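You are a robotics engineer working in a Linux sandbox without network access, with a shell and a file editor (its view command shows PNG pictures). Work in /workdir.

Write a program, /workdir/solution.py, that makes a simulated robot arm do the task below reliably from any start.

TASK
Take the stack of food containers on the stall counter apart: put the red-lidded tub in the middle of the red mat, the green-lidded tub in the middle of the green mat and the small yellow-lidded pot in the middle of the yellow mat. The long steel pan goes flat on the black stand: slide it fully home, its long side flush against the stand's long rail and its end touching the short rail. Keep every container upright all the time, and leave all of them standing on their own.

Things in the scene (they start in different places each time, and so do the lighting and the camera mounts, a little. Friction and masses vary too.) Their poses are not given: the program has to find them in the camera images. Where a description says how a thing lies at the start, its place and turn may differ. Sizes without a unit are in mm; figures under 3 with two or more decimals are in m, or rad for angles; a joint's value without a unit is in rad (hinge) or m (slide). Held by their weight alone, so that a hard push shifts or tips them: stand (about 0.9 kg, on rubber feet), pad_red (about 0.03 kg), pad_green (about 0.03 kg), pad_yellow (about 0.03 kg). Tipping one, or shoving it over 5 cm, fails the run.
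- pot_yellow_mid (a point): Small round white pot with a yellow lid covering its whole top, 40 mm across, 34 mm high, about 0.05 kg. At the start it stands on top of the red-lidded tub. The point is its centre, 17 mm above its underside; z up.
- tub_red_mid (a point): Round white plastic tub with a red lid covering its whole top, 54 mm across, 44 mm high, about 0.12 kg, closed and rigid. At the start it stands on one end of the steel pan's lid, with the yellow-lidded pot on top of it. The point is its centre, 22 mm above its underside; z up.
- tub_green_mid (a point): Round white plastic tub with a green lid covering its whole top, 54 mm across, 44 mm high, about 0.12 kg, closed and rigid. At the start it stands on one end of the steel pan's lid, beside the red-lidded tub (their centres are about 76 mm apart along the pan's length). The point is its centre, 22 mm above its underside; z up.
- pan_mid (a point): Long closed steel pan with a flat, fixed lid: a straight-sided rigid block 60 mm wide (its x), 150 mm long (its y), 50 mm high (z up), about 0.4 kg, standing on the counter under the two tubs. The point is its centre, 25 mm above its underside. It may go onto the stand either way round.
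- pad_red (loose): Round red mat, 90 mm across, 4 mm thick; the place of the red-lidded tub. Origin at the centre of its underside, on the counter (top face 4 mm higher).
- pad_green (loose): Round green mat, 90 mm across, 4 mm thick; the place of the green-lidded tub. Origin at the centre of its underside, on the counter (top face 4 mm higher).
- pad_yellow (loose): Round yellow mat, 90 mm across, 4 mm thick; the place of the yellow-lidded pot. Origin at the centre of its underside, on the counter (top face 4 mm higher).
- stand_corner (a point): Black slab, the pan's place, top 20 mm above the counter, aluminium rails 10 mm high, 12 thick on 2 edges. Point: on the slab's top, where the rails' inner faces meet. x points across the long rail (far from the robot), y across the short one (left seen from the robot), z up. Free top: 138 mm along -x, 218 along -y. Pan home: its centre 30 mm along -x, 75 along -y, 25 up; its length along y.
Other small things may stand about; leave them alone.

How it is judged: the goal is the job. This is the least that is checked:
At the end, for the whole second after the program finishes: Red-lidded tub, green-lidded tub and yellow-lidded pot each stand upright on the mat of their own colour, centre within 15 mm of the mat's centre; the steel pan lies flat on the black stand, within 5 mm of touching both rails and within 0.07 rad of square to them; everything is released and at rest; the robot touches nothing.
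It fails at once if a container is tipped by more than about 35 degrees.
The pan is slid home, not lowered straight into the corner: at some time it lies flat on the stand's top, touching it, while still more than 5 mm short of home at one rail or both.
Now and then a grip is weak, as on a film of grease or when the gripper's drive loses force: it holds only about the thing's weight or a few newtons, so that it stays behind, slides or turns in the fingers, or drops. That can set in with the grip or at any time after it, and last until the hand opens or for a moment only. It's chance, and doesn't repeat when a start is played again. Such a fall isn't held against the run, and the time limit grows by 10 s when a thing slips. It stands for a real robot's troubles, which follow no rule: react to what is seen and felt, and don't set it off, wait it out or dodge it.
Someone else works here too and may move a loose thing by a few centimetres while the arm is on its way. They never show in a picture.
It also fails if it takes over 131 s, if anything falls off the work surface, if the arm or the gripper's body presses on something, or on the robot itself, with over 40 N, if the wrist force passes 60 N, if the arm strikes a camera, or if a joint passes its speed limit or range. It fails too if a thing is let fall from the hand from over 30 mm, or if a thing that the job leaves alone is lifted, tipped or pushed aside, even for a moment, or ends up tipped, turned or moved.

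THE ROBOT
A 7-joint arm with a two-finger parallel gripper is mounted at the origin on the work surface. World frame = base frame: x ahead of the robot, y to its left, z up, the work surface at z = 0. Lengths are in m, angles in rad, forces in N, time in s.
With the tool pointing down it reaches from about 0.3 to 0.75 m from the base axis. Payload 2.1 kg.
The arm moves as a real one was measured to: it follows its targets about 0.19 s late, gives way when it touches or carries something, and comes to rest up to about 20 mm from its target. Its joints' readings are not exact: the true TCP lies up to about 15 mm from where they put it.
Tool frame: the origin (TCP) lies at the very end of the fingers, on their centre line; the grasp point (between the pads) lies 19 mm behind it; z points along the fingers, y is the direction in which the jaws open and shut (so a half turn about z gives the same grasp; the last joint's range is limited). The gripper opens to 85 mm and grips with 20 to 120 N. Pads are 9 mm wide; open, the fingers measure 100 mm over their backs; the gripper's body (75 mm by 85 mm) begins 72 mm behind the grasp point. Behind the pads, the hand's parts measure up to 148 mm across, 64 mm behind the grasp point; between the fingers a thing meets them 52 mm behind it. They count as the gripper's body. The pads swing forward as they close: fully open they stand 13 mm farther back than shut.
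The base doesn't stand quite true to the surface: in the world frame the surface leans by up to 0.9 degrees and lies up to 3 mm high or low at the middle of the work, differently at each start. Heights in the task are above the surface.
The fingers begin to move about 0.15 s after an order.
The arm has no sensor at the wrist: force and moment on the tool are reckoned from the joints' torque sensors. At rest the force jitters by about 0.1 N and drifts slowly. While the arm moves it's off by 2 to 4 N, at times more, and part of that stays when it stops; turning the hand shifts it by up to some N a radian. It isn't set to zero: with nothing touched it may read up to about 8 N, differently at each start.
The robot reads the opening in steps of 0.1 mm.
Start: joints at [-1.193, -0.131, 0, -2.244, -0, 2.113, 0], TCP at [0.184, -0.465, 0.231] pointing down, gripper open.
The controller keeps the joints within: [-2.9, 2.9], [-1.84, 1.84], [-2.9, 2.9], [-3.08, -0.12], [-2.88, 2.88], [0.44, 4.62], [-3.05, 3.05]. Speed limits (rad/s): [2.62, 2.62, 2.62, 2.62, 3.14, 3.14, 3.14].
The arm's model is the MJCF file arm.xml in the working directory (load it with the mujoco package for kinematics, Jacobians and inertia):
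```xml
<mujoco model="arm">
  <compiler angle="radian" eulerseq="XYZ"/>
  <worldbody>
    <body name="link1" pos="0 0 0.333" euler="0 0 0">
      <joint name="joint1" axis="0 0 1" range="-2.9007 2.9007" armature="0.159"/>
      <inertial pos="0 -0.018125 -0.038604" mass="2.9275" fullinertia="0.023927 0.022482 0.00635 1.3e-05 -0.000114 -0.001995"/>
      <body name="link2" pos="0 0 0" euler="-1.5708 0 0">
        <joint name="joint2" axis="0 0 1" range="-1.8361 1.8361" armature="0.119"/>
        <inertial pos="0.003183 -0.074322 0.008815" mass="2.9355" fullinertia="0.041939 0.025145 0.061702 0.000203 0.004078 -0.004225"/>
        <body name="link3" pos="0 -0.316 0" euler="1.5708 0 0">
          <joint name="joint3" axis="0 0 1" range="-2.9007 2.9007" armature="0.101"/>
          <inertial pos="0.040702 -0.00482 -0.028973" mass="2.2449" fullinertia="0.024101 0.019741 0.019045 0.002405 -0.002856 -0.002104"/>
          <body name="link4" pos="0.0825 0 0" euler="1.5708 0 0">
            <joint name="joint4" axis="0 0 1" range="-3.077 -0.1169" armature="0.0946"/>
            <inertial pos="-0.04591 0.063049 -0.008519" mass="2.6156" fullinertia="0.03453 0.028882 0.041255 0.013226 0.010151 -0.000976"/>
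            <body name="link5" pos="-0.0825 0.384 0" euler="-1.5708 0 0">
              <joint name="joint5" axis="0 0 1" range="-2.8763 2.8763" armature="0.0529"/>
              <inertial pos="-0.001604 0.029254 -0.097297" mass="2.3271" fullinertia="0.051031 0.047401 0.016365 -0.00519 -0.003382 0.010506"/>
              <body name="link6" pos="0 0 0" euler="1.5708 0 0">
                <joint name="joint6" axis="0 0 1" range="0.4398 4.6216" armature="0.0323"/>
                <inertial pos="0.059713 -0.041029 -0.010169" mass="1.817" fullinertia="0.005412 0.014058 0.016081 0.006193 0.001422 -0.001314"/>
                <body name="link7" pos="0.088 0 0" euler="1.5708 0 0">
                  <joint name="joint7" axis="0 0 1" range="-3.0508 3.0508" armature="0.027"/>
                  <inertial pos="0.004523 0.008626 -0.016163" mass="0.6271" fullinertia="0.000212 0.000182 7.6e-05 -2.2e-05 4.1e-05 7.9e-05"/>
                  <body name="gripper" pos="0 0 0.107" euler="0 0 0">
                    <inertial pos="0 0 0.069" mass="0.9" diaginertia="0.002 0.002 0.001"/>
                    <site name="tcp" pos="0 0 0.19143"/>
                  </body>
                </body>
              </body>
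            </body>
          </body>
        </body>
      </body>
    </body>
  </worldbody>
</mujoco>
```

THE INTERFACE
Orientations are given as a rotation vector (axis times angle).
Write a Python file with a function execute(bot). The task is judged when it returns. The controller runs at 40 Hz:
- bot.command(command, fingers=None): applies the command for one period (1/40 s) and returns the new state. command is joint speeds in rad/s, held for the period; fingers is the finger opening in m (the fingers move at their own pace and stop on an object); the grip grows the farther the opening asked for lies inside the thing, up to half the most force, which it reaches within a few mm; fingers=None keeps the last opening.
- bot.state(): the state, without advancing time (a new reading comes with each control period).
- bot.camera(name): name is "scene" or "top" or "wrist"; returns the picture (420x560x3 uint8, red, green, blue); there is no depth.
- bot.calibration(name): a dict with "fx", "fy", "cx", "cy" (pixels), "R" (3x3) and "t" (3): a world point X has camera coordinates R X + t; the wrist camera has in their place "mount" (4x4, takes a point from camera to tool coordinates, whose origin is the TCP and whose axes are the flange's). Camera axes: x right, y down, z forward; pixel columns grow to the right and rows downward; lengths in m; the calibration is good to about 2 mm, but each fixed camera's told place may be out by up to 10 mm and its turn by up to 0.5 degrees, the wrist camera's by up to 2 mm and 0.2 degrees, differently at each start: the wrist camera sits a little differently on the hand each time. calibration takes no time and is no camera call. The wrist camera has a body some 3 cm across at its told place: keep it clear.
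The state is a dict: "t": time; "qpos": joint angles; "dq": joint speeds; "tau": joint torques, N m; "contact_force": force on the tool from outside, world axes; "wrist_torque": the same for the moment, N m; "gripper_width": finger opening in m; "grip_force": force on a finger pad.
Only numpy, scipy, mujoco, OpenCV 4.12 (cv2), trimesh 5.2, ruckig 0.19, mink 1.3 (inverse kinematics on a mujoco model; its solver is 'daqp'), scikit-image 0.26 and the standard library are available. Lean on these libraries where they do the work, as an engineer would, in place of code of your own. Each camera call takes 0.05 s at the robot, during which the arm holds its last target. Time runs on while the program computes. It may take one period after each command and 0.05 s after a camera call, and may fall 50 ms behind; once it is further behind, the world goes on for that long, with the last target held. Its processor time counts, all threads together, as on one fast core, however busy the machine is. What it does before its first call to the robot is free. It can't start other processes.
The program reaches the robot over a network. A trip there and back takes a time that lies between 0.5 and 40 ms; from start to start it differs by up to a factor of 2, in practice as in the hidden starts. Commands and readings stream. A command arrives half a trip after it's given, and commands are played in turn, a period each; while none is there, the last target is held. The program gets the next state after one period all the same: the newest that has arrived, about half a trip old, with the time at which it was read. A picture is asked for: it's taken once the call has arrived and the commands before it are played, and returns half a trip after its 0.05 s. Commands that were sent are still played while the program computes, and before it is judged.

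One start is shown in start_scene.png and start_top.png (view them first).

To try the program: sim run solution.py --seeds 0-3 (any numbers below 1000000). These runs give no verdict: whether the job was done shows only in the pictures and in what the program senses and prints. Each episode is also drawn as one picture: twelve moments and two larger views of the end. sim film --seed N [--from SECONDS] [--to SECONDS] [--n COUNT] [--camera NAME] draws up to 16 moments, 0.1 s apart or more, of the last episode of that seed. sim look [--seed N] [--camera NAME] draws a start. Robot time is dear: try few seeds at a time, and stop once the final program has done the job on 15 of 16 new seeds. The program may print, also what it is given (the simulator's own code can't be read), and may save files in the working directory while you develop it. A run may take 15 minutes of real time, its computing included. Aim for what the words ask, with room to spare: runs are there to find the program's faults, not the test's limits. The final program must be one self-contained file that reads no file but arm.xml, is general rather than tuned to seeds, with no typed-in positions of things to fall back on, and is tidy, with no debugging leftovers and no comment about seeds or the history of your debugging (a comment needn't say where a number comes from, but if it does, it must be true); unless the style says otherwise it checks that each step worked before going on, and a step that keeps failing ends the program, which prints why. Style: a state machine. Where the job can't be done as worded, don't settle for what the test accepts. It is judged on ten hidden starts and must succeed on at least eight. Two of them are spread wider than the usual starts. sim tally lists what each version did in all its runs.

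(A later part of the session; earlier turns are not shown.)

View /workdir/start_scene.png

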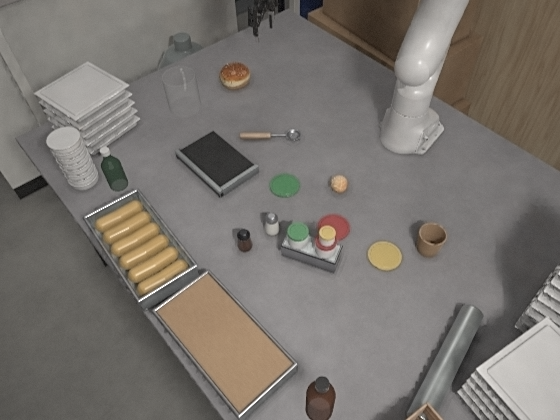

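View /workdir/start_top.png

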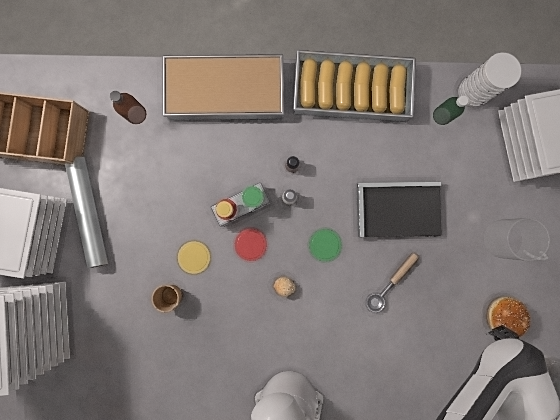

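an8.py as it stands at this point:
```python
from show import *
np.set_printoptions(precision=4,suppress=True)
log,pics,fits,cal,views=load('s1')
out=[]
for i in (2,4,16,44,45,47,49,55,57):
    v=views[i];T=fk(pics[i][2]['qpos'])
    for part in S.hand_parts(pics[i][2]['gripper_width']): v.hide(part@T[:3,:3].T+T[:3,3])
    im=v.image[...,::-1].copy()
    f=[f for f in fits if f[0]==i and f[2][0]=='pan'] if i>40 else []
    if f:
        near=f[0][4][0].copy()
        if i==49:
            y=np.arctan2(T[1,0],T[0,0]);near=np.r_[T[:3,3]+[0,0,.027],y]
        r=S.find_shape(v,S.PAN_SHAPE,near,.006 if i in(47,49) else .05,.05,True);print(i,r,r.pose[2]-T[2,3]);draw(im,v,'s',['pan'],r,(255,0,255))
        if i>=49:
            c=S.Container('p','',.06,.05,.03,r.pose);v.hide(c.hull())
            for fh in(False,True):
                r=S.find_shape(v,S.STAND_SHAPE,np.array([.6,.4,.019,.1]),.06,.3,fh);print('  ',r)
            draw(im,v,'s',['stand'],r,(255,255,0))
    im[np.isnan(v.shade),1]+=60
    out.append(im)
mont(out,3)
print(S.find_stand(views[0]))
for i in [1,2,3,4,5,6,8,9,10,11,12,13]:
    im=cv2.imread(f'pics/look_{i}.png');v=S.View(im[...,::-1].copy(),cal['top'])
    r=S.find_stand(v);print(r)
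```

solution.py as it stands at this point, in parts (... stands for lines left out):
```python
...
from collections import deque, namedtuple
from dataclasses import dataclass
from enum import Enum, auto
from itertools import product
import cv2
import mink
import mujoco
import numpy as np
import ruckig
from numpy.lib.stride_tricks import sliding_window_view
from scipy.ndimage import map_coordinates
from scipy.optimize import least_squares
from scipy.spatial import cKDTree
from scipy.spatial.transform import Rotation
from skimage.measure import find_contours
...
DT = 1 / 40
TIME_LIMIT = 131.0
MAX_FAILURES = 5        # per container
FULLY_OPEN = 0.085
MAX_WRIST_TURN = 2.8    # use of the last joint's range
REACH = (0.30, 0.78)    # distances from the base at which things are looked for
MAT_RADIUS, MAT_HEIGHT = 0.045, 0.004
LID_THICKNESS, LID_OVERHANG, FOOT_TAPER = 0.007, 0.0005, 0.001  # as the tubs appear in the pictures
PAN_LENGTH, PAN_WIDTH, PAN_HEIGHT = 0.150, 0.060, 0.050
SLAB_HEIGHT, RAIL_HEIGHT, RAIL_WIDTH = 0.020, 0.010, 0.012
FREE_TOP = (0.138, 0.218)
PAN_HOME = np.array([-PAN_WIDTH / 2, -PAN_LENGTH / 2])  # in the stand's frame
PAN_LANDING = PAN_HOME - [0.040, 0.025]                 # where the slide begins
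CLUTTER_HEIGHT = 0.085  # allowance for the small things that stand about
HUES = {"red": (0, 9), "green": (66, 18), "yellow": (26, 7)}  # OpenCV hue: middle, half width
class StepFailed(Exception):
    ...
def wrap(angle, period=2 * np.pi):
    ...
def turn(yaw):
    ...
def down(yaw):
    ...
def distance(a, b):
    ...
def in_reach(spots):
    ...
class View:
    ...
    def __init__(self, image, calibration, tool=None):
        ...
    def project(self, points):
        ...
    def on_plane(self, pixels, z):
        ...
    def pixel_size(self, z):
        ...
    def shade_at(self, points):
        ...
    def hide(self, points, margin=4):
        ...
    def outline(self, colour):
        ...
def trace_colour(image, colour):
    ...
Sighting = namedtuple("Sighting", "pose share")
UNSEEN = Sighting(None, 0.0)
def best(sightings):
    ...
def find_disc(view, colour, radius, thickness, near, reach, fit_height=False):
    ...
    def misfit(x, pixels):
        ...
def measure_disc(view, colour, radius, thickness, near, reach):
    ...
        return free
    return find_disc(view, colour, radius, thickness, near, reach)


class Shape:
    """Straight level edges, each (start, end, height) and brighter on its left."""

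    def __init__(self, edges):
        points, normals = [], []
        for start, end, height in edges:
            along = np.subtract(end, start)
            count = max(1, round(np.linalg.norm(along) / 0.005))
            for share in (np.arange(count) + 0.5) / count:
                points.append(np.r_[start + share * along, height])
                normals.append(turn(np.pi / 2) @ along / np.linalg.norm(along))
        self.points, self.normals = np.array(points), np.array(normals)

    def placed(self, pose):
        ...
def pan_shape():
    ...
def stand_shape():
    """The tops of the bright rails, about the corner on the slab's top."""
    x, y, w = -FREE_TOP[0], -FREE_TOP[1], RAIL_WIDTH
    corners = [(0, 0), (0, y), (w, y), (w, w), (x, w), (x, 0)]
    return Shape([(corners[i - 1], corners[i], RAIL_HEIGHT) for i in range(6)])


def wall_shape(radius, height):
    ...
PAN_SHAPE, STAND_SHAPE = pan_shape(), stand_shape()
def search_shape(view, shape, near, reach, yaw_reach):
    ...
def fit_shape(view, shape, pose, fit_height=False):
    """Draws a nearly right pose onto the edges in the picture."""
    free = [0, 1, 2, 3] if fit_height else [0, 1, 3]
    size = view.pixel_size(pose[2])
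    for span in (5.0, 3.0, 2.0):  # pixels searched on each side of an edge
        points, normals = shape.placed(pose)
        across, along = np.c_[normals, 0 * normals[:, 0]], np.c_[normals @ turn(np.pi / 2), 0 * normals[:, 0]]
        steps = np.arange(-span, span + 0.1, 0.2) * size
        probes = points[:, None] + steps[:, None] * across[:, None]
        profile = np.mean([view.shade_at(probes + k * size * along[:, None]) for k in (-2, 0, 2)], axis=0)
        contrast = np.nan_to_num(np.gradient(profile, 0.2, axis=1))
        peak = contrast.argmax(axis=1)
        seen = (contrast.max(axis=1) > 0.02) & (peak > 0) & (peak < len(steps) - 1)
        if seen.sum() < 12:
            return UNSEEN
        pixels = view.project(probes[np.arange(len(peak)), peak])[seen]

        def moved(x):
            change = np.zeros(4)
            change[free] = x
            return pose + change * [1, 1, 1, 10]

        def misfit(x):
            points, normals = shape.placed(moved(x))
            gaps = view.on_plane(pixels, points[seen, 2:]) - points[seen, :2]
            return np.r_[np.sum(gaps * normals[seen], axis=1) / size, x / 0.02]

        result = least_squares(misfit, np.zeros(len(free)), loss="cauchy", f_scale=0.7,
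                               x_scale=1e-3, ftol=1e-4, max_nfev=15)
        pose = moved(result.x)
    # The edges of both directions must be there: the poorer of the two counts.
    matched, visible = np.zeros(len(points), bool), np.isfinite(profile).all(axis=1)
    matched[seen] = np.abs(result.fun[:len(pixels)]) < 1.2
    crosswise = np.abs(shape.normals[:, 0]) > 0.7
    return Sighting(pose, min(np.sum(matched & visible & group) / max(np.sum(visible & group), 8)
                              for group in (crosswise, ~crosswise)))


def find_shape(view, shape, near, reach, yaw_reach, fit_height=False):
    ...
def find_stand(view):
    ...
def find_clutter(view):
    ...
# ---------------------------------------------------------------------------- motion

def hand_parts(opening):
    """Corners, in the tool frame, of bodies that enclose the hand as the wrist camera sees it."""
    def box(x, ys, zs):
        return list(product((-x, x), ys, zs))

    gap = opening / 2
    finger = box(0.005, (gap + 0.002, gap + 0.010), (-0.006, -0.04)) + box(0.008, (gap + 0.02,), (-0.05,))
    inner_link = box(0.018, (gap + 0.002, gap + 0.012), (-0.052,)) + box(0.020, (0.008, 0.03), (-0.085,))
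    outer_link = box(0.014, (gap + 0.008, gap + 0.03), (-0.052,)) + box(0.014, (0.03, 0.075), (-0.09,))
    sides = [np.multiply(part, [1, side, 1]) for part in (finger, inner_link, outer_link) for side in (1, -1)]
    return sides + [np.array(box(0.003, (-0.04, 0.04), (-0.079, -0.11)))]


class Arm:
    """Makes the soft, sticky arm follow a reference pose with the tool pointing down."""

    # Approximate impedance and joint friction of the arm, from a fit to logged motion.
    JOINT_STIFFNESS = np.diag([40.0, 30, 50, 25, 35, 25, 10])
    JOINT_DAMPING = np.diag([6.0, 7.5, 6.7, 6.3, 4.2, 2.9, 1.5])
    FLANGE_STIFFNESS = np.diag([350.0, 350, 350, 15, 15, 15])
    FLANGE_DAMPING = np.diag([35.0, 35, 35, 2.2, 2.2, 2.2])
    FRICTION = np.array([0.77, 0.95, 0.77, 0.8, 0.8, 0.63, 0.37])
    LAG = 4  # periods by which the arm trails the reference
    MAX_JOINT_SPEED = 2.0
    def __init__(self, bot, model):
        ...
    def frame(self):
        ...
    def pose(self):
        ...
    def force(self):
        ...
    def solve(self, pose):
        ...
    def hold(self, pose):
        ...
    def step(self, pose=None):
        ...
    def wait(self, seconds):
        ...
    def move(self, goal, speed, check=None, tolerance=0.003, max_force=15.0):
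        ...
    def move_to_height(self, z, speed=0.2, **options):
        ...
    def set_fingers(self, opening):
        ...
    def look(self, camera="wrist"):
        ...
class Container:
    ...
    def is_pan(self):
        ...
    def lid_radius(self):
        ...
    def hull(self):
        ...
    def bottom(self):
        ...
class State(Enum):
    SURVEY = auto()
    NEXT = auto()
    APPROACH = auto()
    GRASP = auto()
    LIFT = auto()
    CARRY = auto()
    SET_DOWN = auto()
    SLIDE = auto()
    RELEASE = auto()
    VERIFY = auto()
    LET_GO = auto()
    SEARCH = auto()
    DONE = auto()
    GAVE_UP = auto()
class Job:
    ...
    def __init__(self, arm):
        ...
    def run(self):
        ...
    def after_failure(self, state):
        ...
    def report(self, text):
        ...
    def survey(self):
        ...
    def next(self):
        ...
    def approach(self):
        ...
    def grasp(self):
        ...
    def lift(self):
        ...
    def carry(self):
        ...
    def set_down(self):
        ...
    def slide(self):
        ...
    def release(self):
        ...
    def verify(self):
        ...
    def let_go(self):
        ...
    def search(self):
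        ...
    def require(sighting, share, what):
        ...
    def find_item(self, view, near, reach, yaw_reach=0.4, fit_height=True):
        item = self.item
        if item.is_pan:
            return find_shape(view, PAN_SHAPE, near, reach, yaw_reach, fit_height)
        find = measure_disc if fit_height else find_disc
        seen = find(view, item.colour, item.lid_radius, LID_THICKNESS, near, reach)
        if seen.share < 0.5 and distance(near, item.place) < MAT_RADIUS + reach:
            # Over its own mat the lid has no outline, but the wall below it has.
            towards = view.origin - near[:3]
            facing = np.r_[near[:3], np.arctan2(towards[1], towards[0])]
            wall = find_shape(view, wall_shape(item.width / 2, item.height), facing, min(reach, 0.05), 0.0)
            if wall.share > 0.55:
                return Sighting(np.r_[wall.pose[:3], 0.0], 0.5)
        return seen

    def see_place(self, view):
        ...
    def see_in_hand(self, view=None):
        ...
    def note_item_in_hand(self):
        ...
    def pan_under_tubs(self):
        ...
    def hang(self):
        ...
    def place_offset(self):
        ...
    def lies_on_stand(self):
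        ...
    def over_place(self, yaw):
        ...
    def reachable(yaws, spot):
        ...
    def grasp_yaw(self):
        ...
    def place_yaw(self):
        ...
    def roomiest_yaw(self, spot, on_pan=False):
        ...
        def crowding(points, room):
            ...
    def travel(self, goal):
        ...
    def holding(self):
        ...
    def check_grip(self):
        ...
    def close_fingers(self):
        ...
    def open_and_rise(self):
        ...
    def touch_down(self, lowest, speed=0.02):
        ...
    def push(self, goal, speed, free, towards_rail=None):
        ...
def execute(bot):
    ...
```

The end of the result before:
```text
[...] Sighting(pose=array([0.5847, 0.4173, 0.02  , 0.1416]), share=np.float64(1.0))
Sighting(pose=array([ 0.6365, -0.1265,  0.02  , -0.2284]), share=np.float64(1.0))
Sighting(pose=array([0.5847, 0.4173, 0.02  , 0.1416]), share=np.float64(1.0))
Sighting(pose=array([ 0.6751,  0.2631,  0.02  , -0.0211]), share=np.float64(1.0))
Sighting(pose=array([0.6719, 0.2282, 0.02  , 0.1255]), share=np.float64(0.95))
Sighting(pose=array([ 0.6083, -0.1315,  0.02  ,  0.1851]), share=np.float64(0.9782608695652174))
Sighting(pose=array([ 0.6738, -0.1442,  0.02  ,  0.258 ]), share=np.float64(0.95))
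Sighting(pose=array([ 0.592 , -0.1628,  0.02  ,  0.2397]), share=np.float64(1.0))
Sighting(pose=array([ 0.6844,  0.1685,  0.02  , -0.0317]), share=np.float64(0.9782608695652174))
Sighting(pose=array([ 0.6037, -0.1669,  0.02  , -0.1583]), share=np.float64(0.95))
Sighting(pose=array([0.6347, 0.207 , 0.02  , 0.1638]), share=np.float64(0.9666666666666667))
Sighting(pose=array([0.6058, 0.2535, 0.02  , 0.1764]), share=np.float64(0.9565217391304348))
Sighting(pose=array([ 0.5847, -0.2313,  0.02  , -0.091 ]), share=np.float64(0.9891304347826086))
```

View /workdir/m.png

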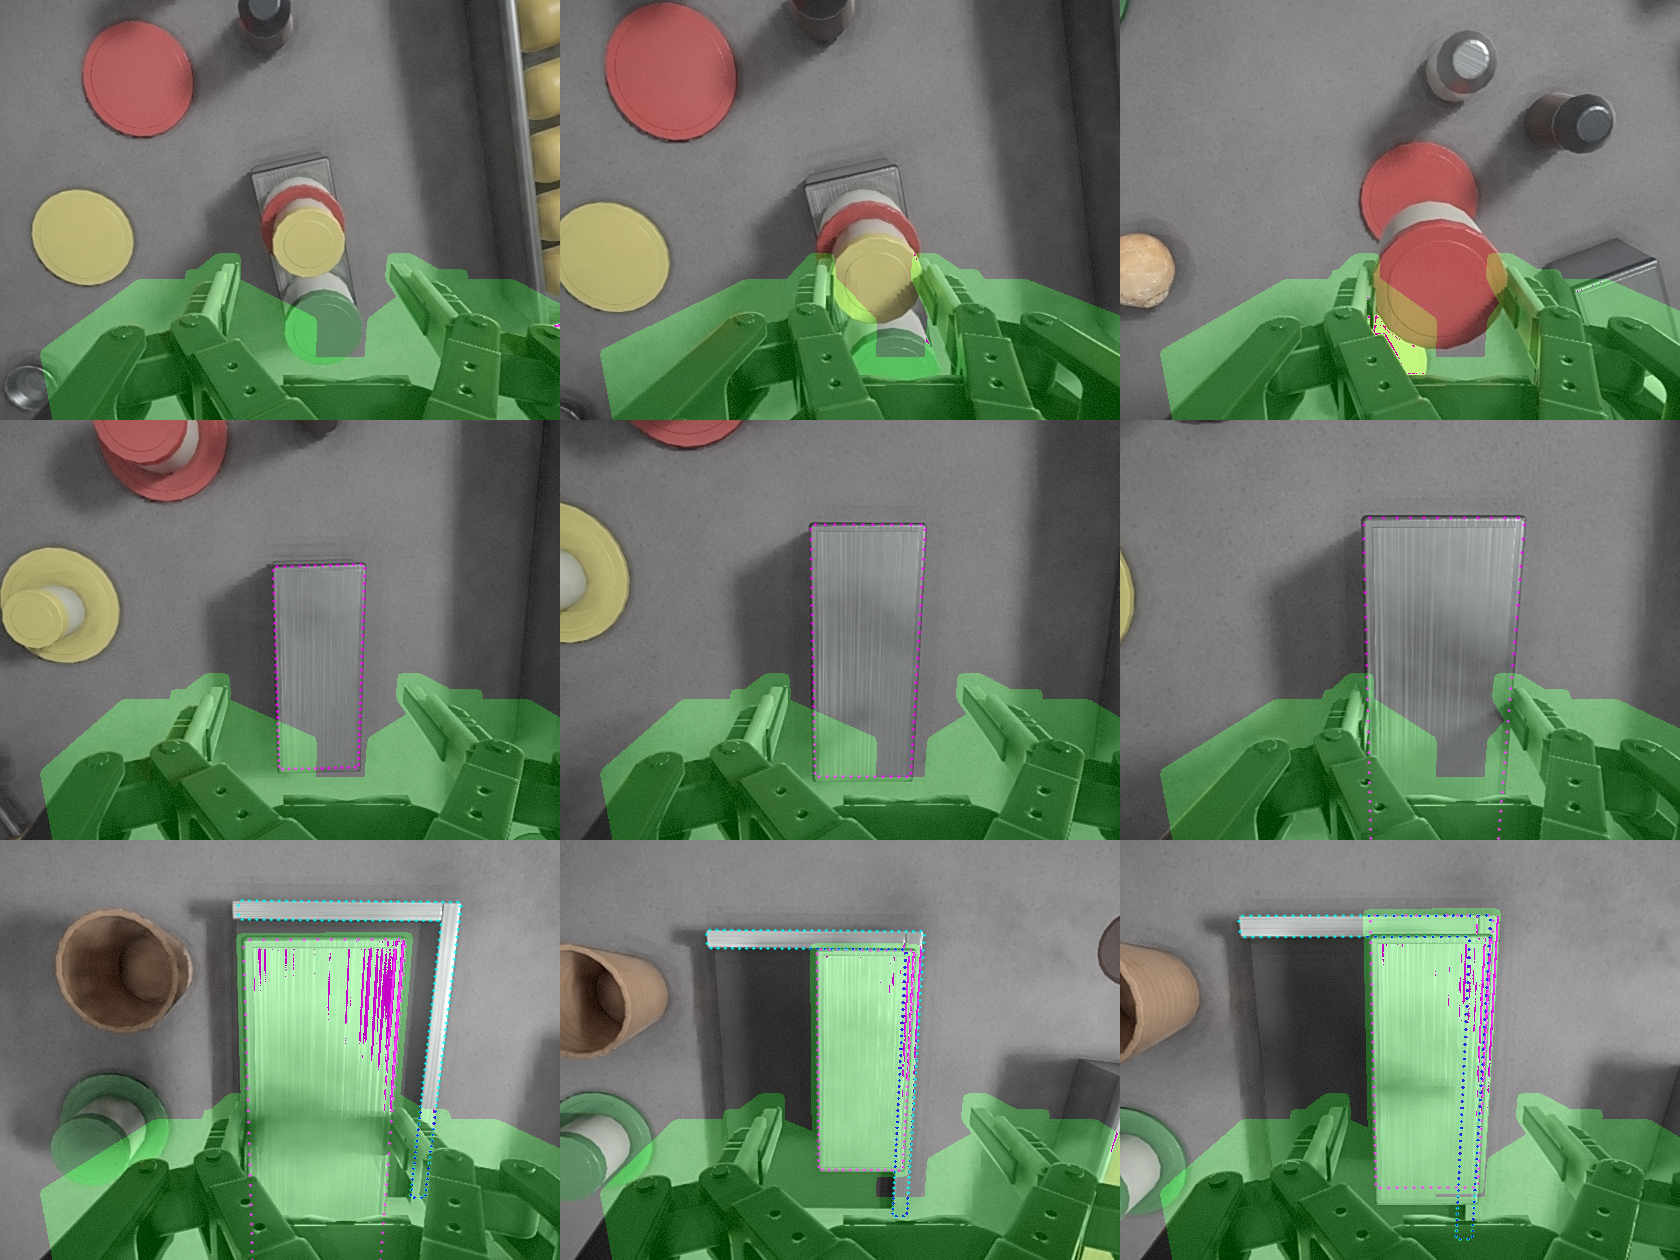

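```bash
cd /workdir; python - <<'E'
s=open('solution.py').read()
def rep(a,b):
    global s
    assert s.count(a)==1,a
    s=s.replace(a,b)
def block(a,b,new):
    global s
    i=s.index(a);j=s.index(b,i);s=s[:i]+new+s[j:]
block("    gap = opening / 2","class Arm:",'''    gap, tip = opening / 2, -0.013 * (opening / FULLY_OPEN) ** 2.5
    finger = box(0.005, (gap + 0.003, gap + 0.010), (tip, tip - 0.05))
    inner_link = box(0.007, (gap, gap + 0.014), (tip - 0.052,)) + box(0.007, (0.012, 0.03), (-0.10,))
    outer_link = box(0.007, (gap + 0.008, gap + 0.03), (tip - 0.05,)) + box(0.007, (0.03, 0.075), (-0.10,))
    sides = [np.multiply(part, [1, side, 1]) for part in (finger, inner_link, outer_link) for side in (1, -1)]
    return sides + [np.array(box(0.001, (-0.04, 0.04), (-0.082, -0.11)))]


''')
rep("    def __init__(self, edges):","    def __init__(self, edges, least_points=1):")
rep("max(1, round(np.linalg.norm(along)","max(least_points, round(np.linalg.norm(along)")
rep("RAIL_HEIGHT) for i in range(6)])","RAIL_HEIGHT) for i in range(6)], least_points=5)")
rep("for span in (5.0, 3.0, 2.0):","for span in (9.0 if fit_height else 5.0, 4.0, 2.4):")
block("        def moved(x):","    # The edges of both",'''        def moved(x):
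            change = np.zeros(4)
            change[free] = x[:-1]
            return pose + change * [1, 1, 1, 10]

        def misfit(x):  # the last unknown is how much all edges seem to lie too far in
            points, normals = shape.placed(moved(x))
            gaps = view.on_plane(pixels, points[seen, 2:]) - points[seen, :2]
            return np.r_[(np.sum(gaps * normals[seen], axis=1) - x[-1]) / size, x[:-1] / 0.02, x[-1] / 0.0005]

        result = least_squares(misfit, np.zeros(len(free) + 1), loss="cauchy", f_scale=span / 4,
                               x_scale=1e-3, ftol=1e-4, max_nfev=15)
        pose = moved(result.x)
''')
rep('''            return find_shape(view, PAN_SHAPE, near, reach, yaw_reach, fit_height)
''','''            seen = find_shape(view, PAN_SHAPE, near, 0.005, 0.03, fit_height)
            if seen.share < 0.75:
                seen = best([seen, find_shape(view, PAN_SHAPE, near, reach, yaw_reach, fit_height)])
            return seen
''')
open('solution.py','w').write(s)
E
sed -i 's/im\[np.isnan(v.shade),1\]+=60/im[np.isnan(v.shade),0]\/\/=2/; s/near,.006 if i in(47,49) else .05/near,.006 if i>=47 else .05/; s/^for i in \[1,2,3.*/for i in []:/' an8.py; OMP_NUM_THREADS=1 python an8.py
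```

View /workdir/m.png

```text
44 Sighting(pose=array([ 0.6092, -0.2218,  0.051 ,  1.4701]), share=np.float64(0.9166666666666666)) -0.0721757812932104
45 Sighting(pose=array([ 0.6091, -0.2212,  0.0508,  1.4694]), share=np.float64(0.9166666666666666)) -0.028410818596264577
47 Sighting(pose=array([ 0.6092, -0.2191,  0.0519, -1.6692]), share=np.float64(0.9666666666666667)) 0.029347806451957822
49 Sighting(pose=array([ 0.5243,  0.3005,  0.1571, -1.4174]), share=np.float64(0.9333333333333333)) 0.030363405870518112
   Sighting(pose=array([0.6037, 0.4008, 0.019 , 0.1344]), share=np.float64(0.9117647058823529))
   Sighting(pose=array([0.6012, 0.4   , 0.025 , 0.1344]), share=np.float64(0.9848484848484849))
55 Sighting(pose=array([ 0.5899,  0.324 ,  0.0777, -1.4382]), share=np.float64(0.9583333333333334)) -0.058080274728903744
   Sighting(pose=array([0.6124, 0.4019, 0.019 , 0.1309]), share=np.float64(0.5625))
   Sighting(pose=array([0.6109, 0.4016, 0.0259, 0.1312]), share=np.float64(0.875))
57 Sighting(pose=array([ 0.5896,  0.3252,  0.0777, -1.4359]), share=np.float64(0.9130434782608695)) -0.014213619199767727
   Sighting(pose=array([0.6078, 0.403 , 0.019 , 0.1347]), share=np.float64(0.625))
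   Sighting(pose=array([0.6098, 0.4029, 0.0242, 0.1341]), share=np.float64(0.75))
Sighting(pose=array([0.5847, 0.4173, 0.02  , 0.1419]), share=np.float64(1.0))
```

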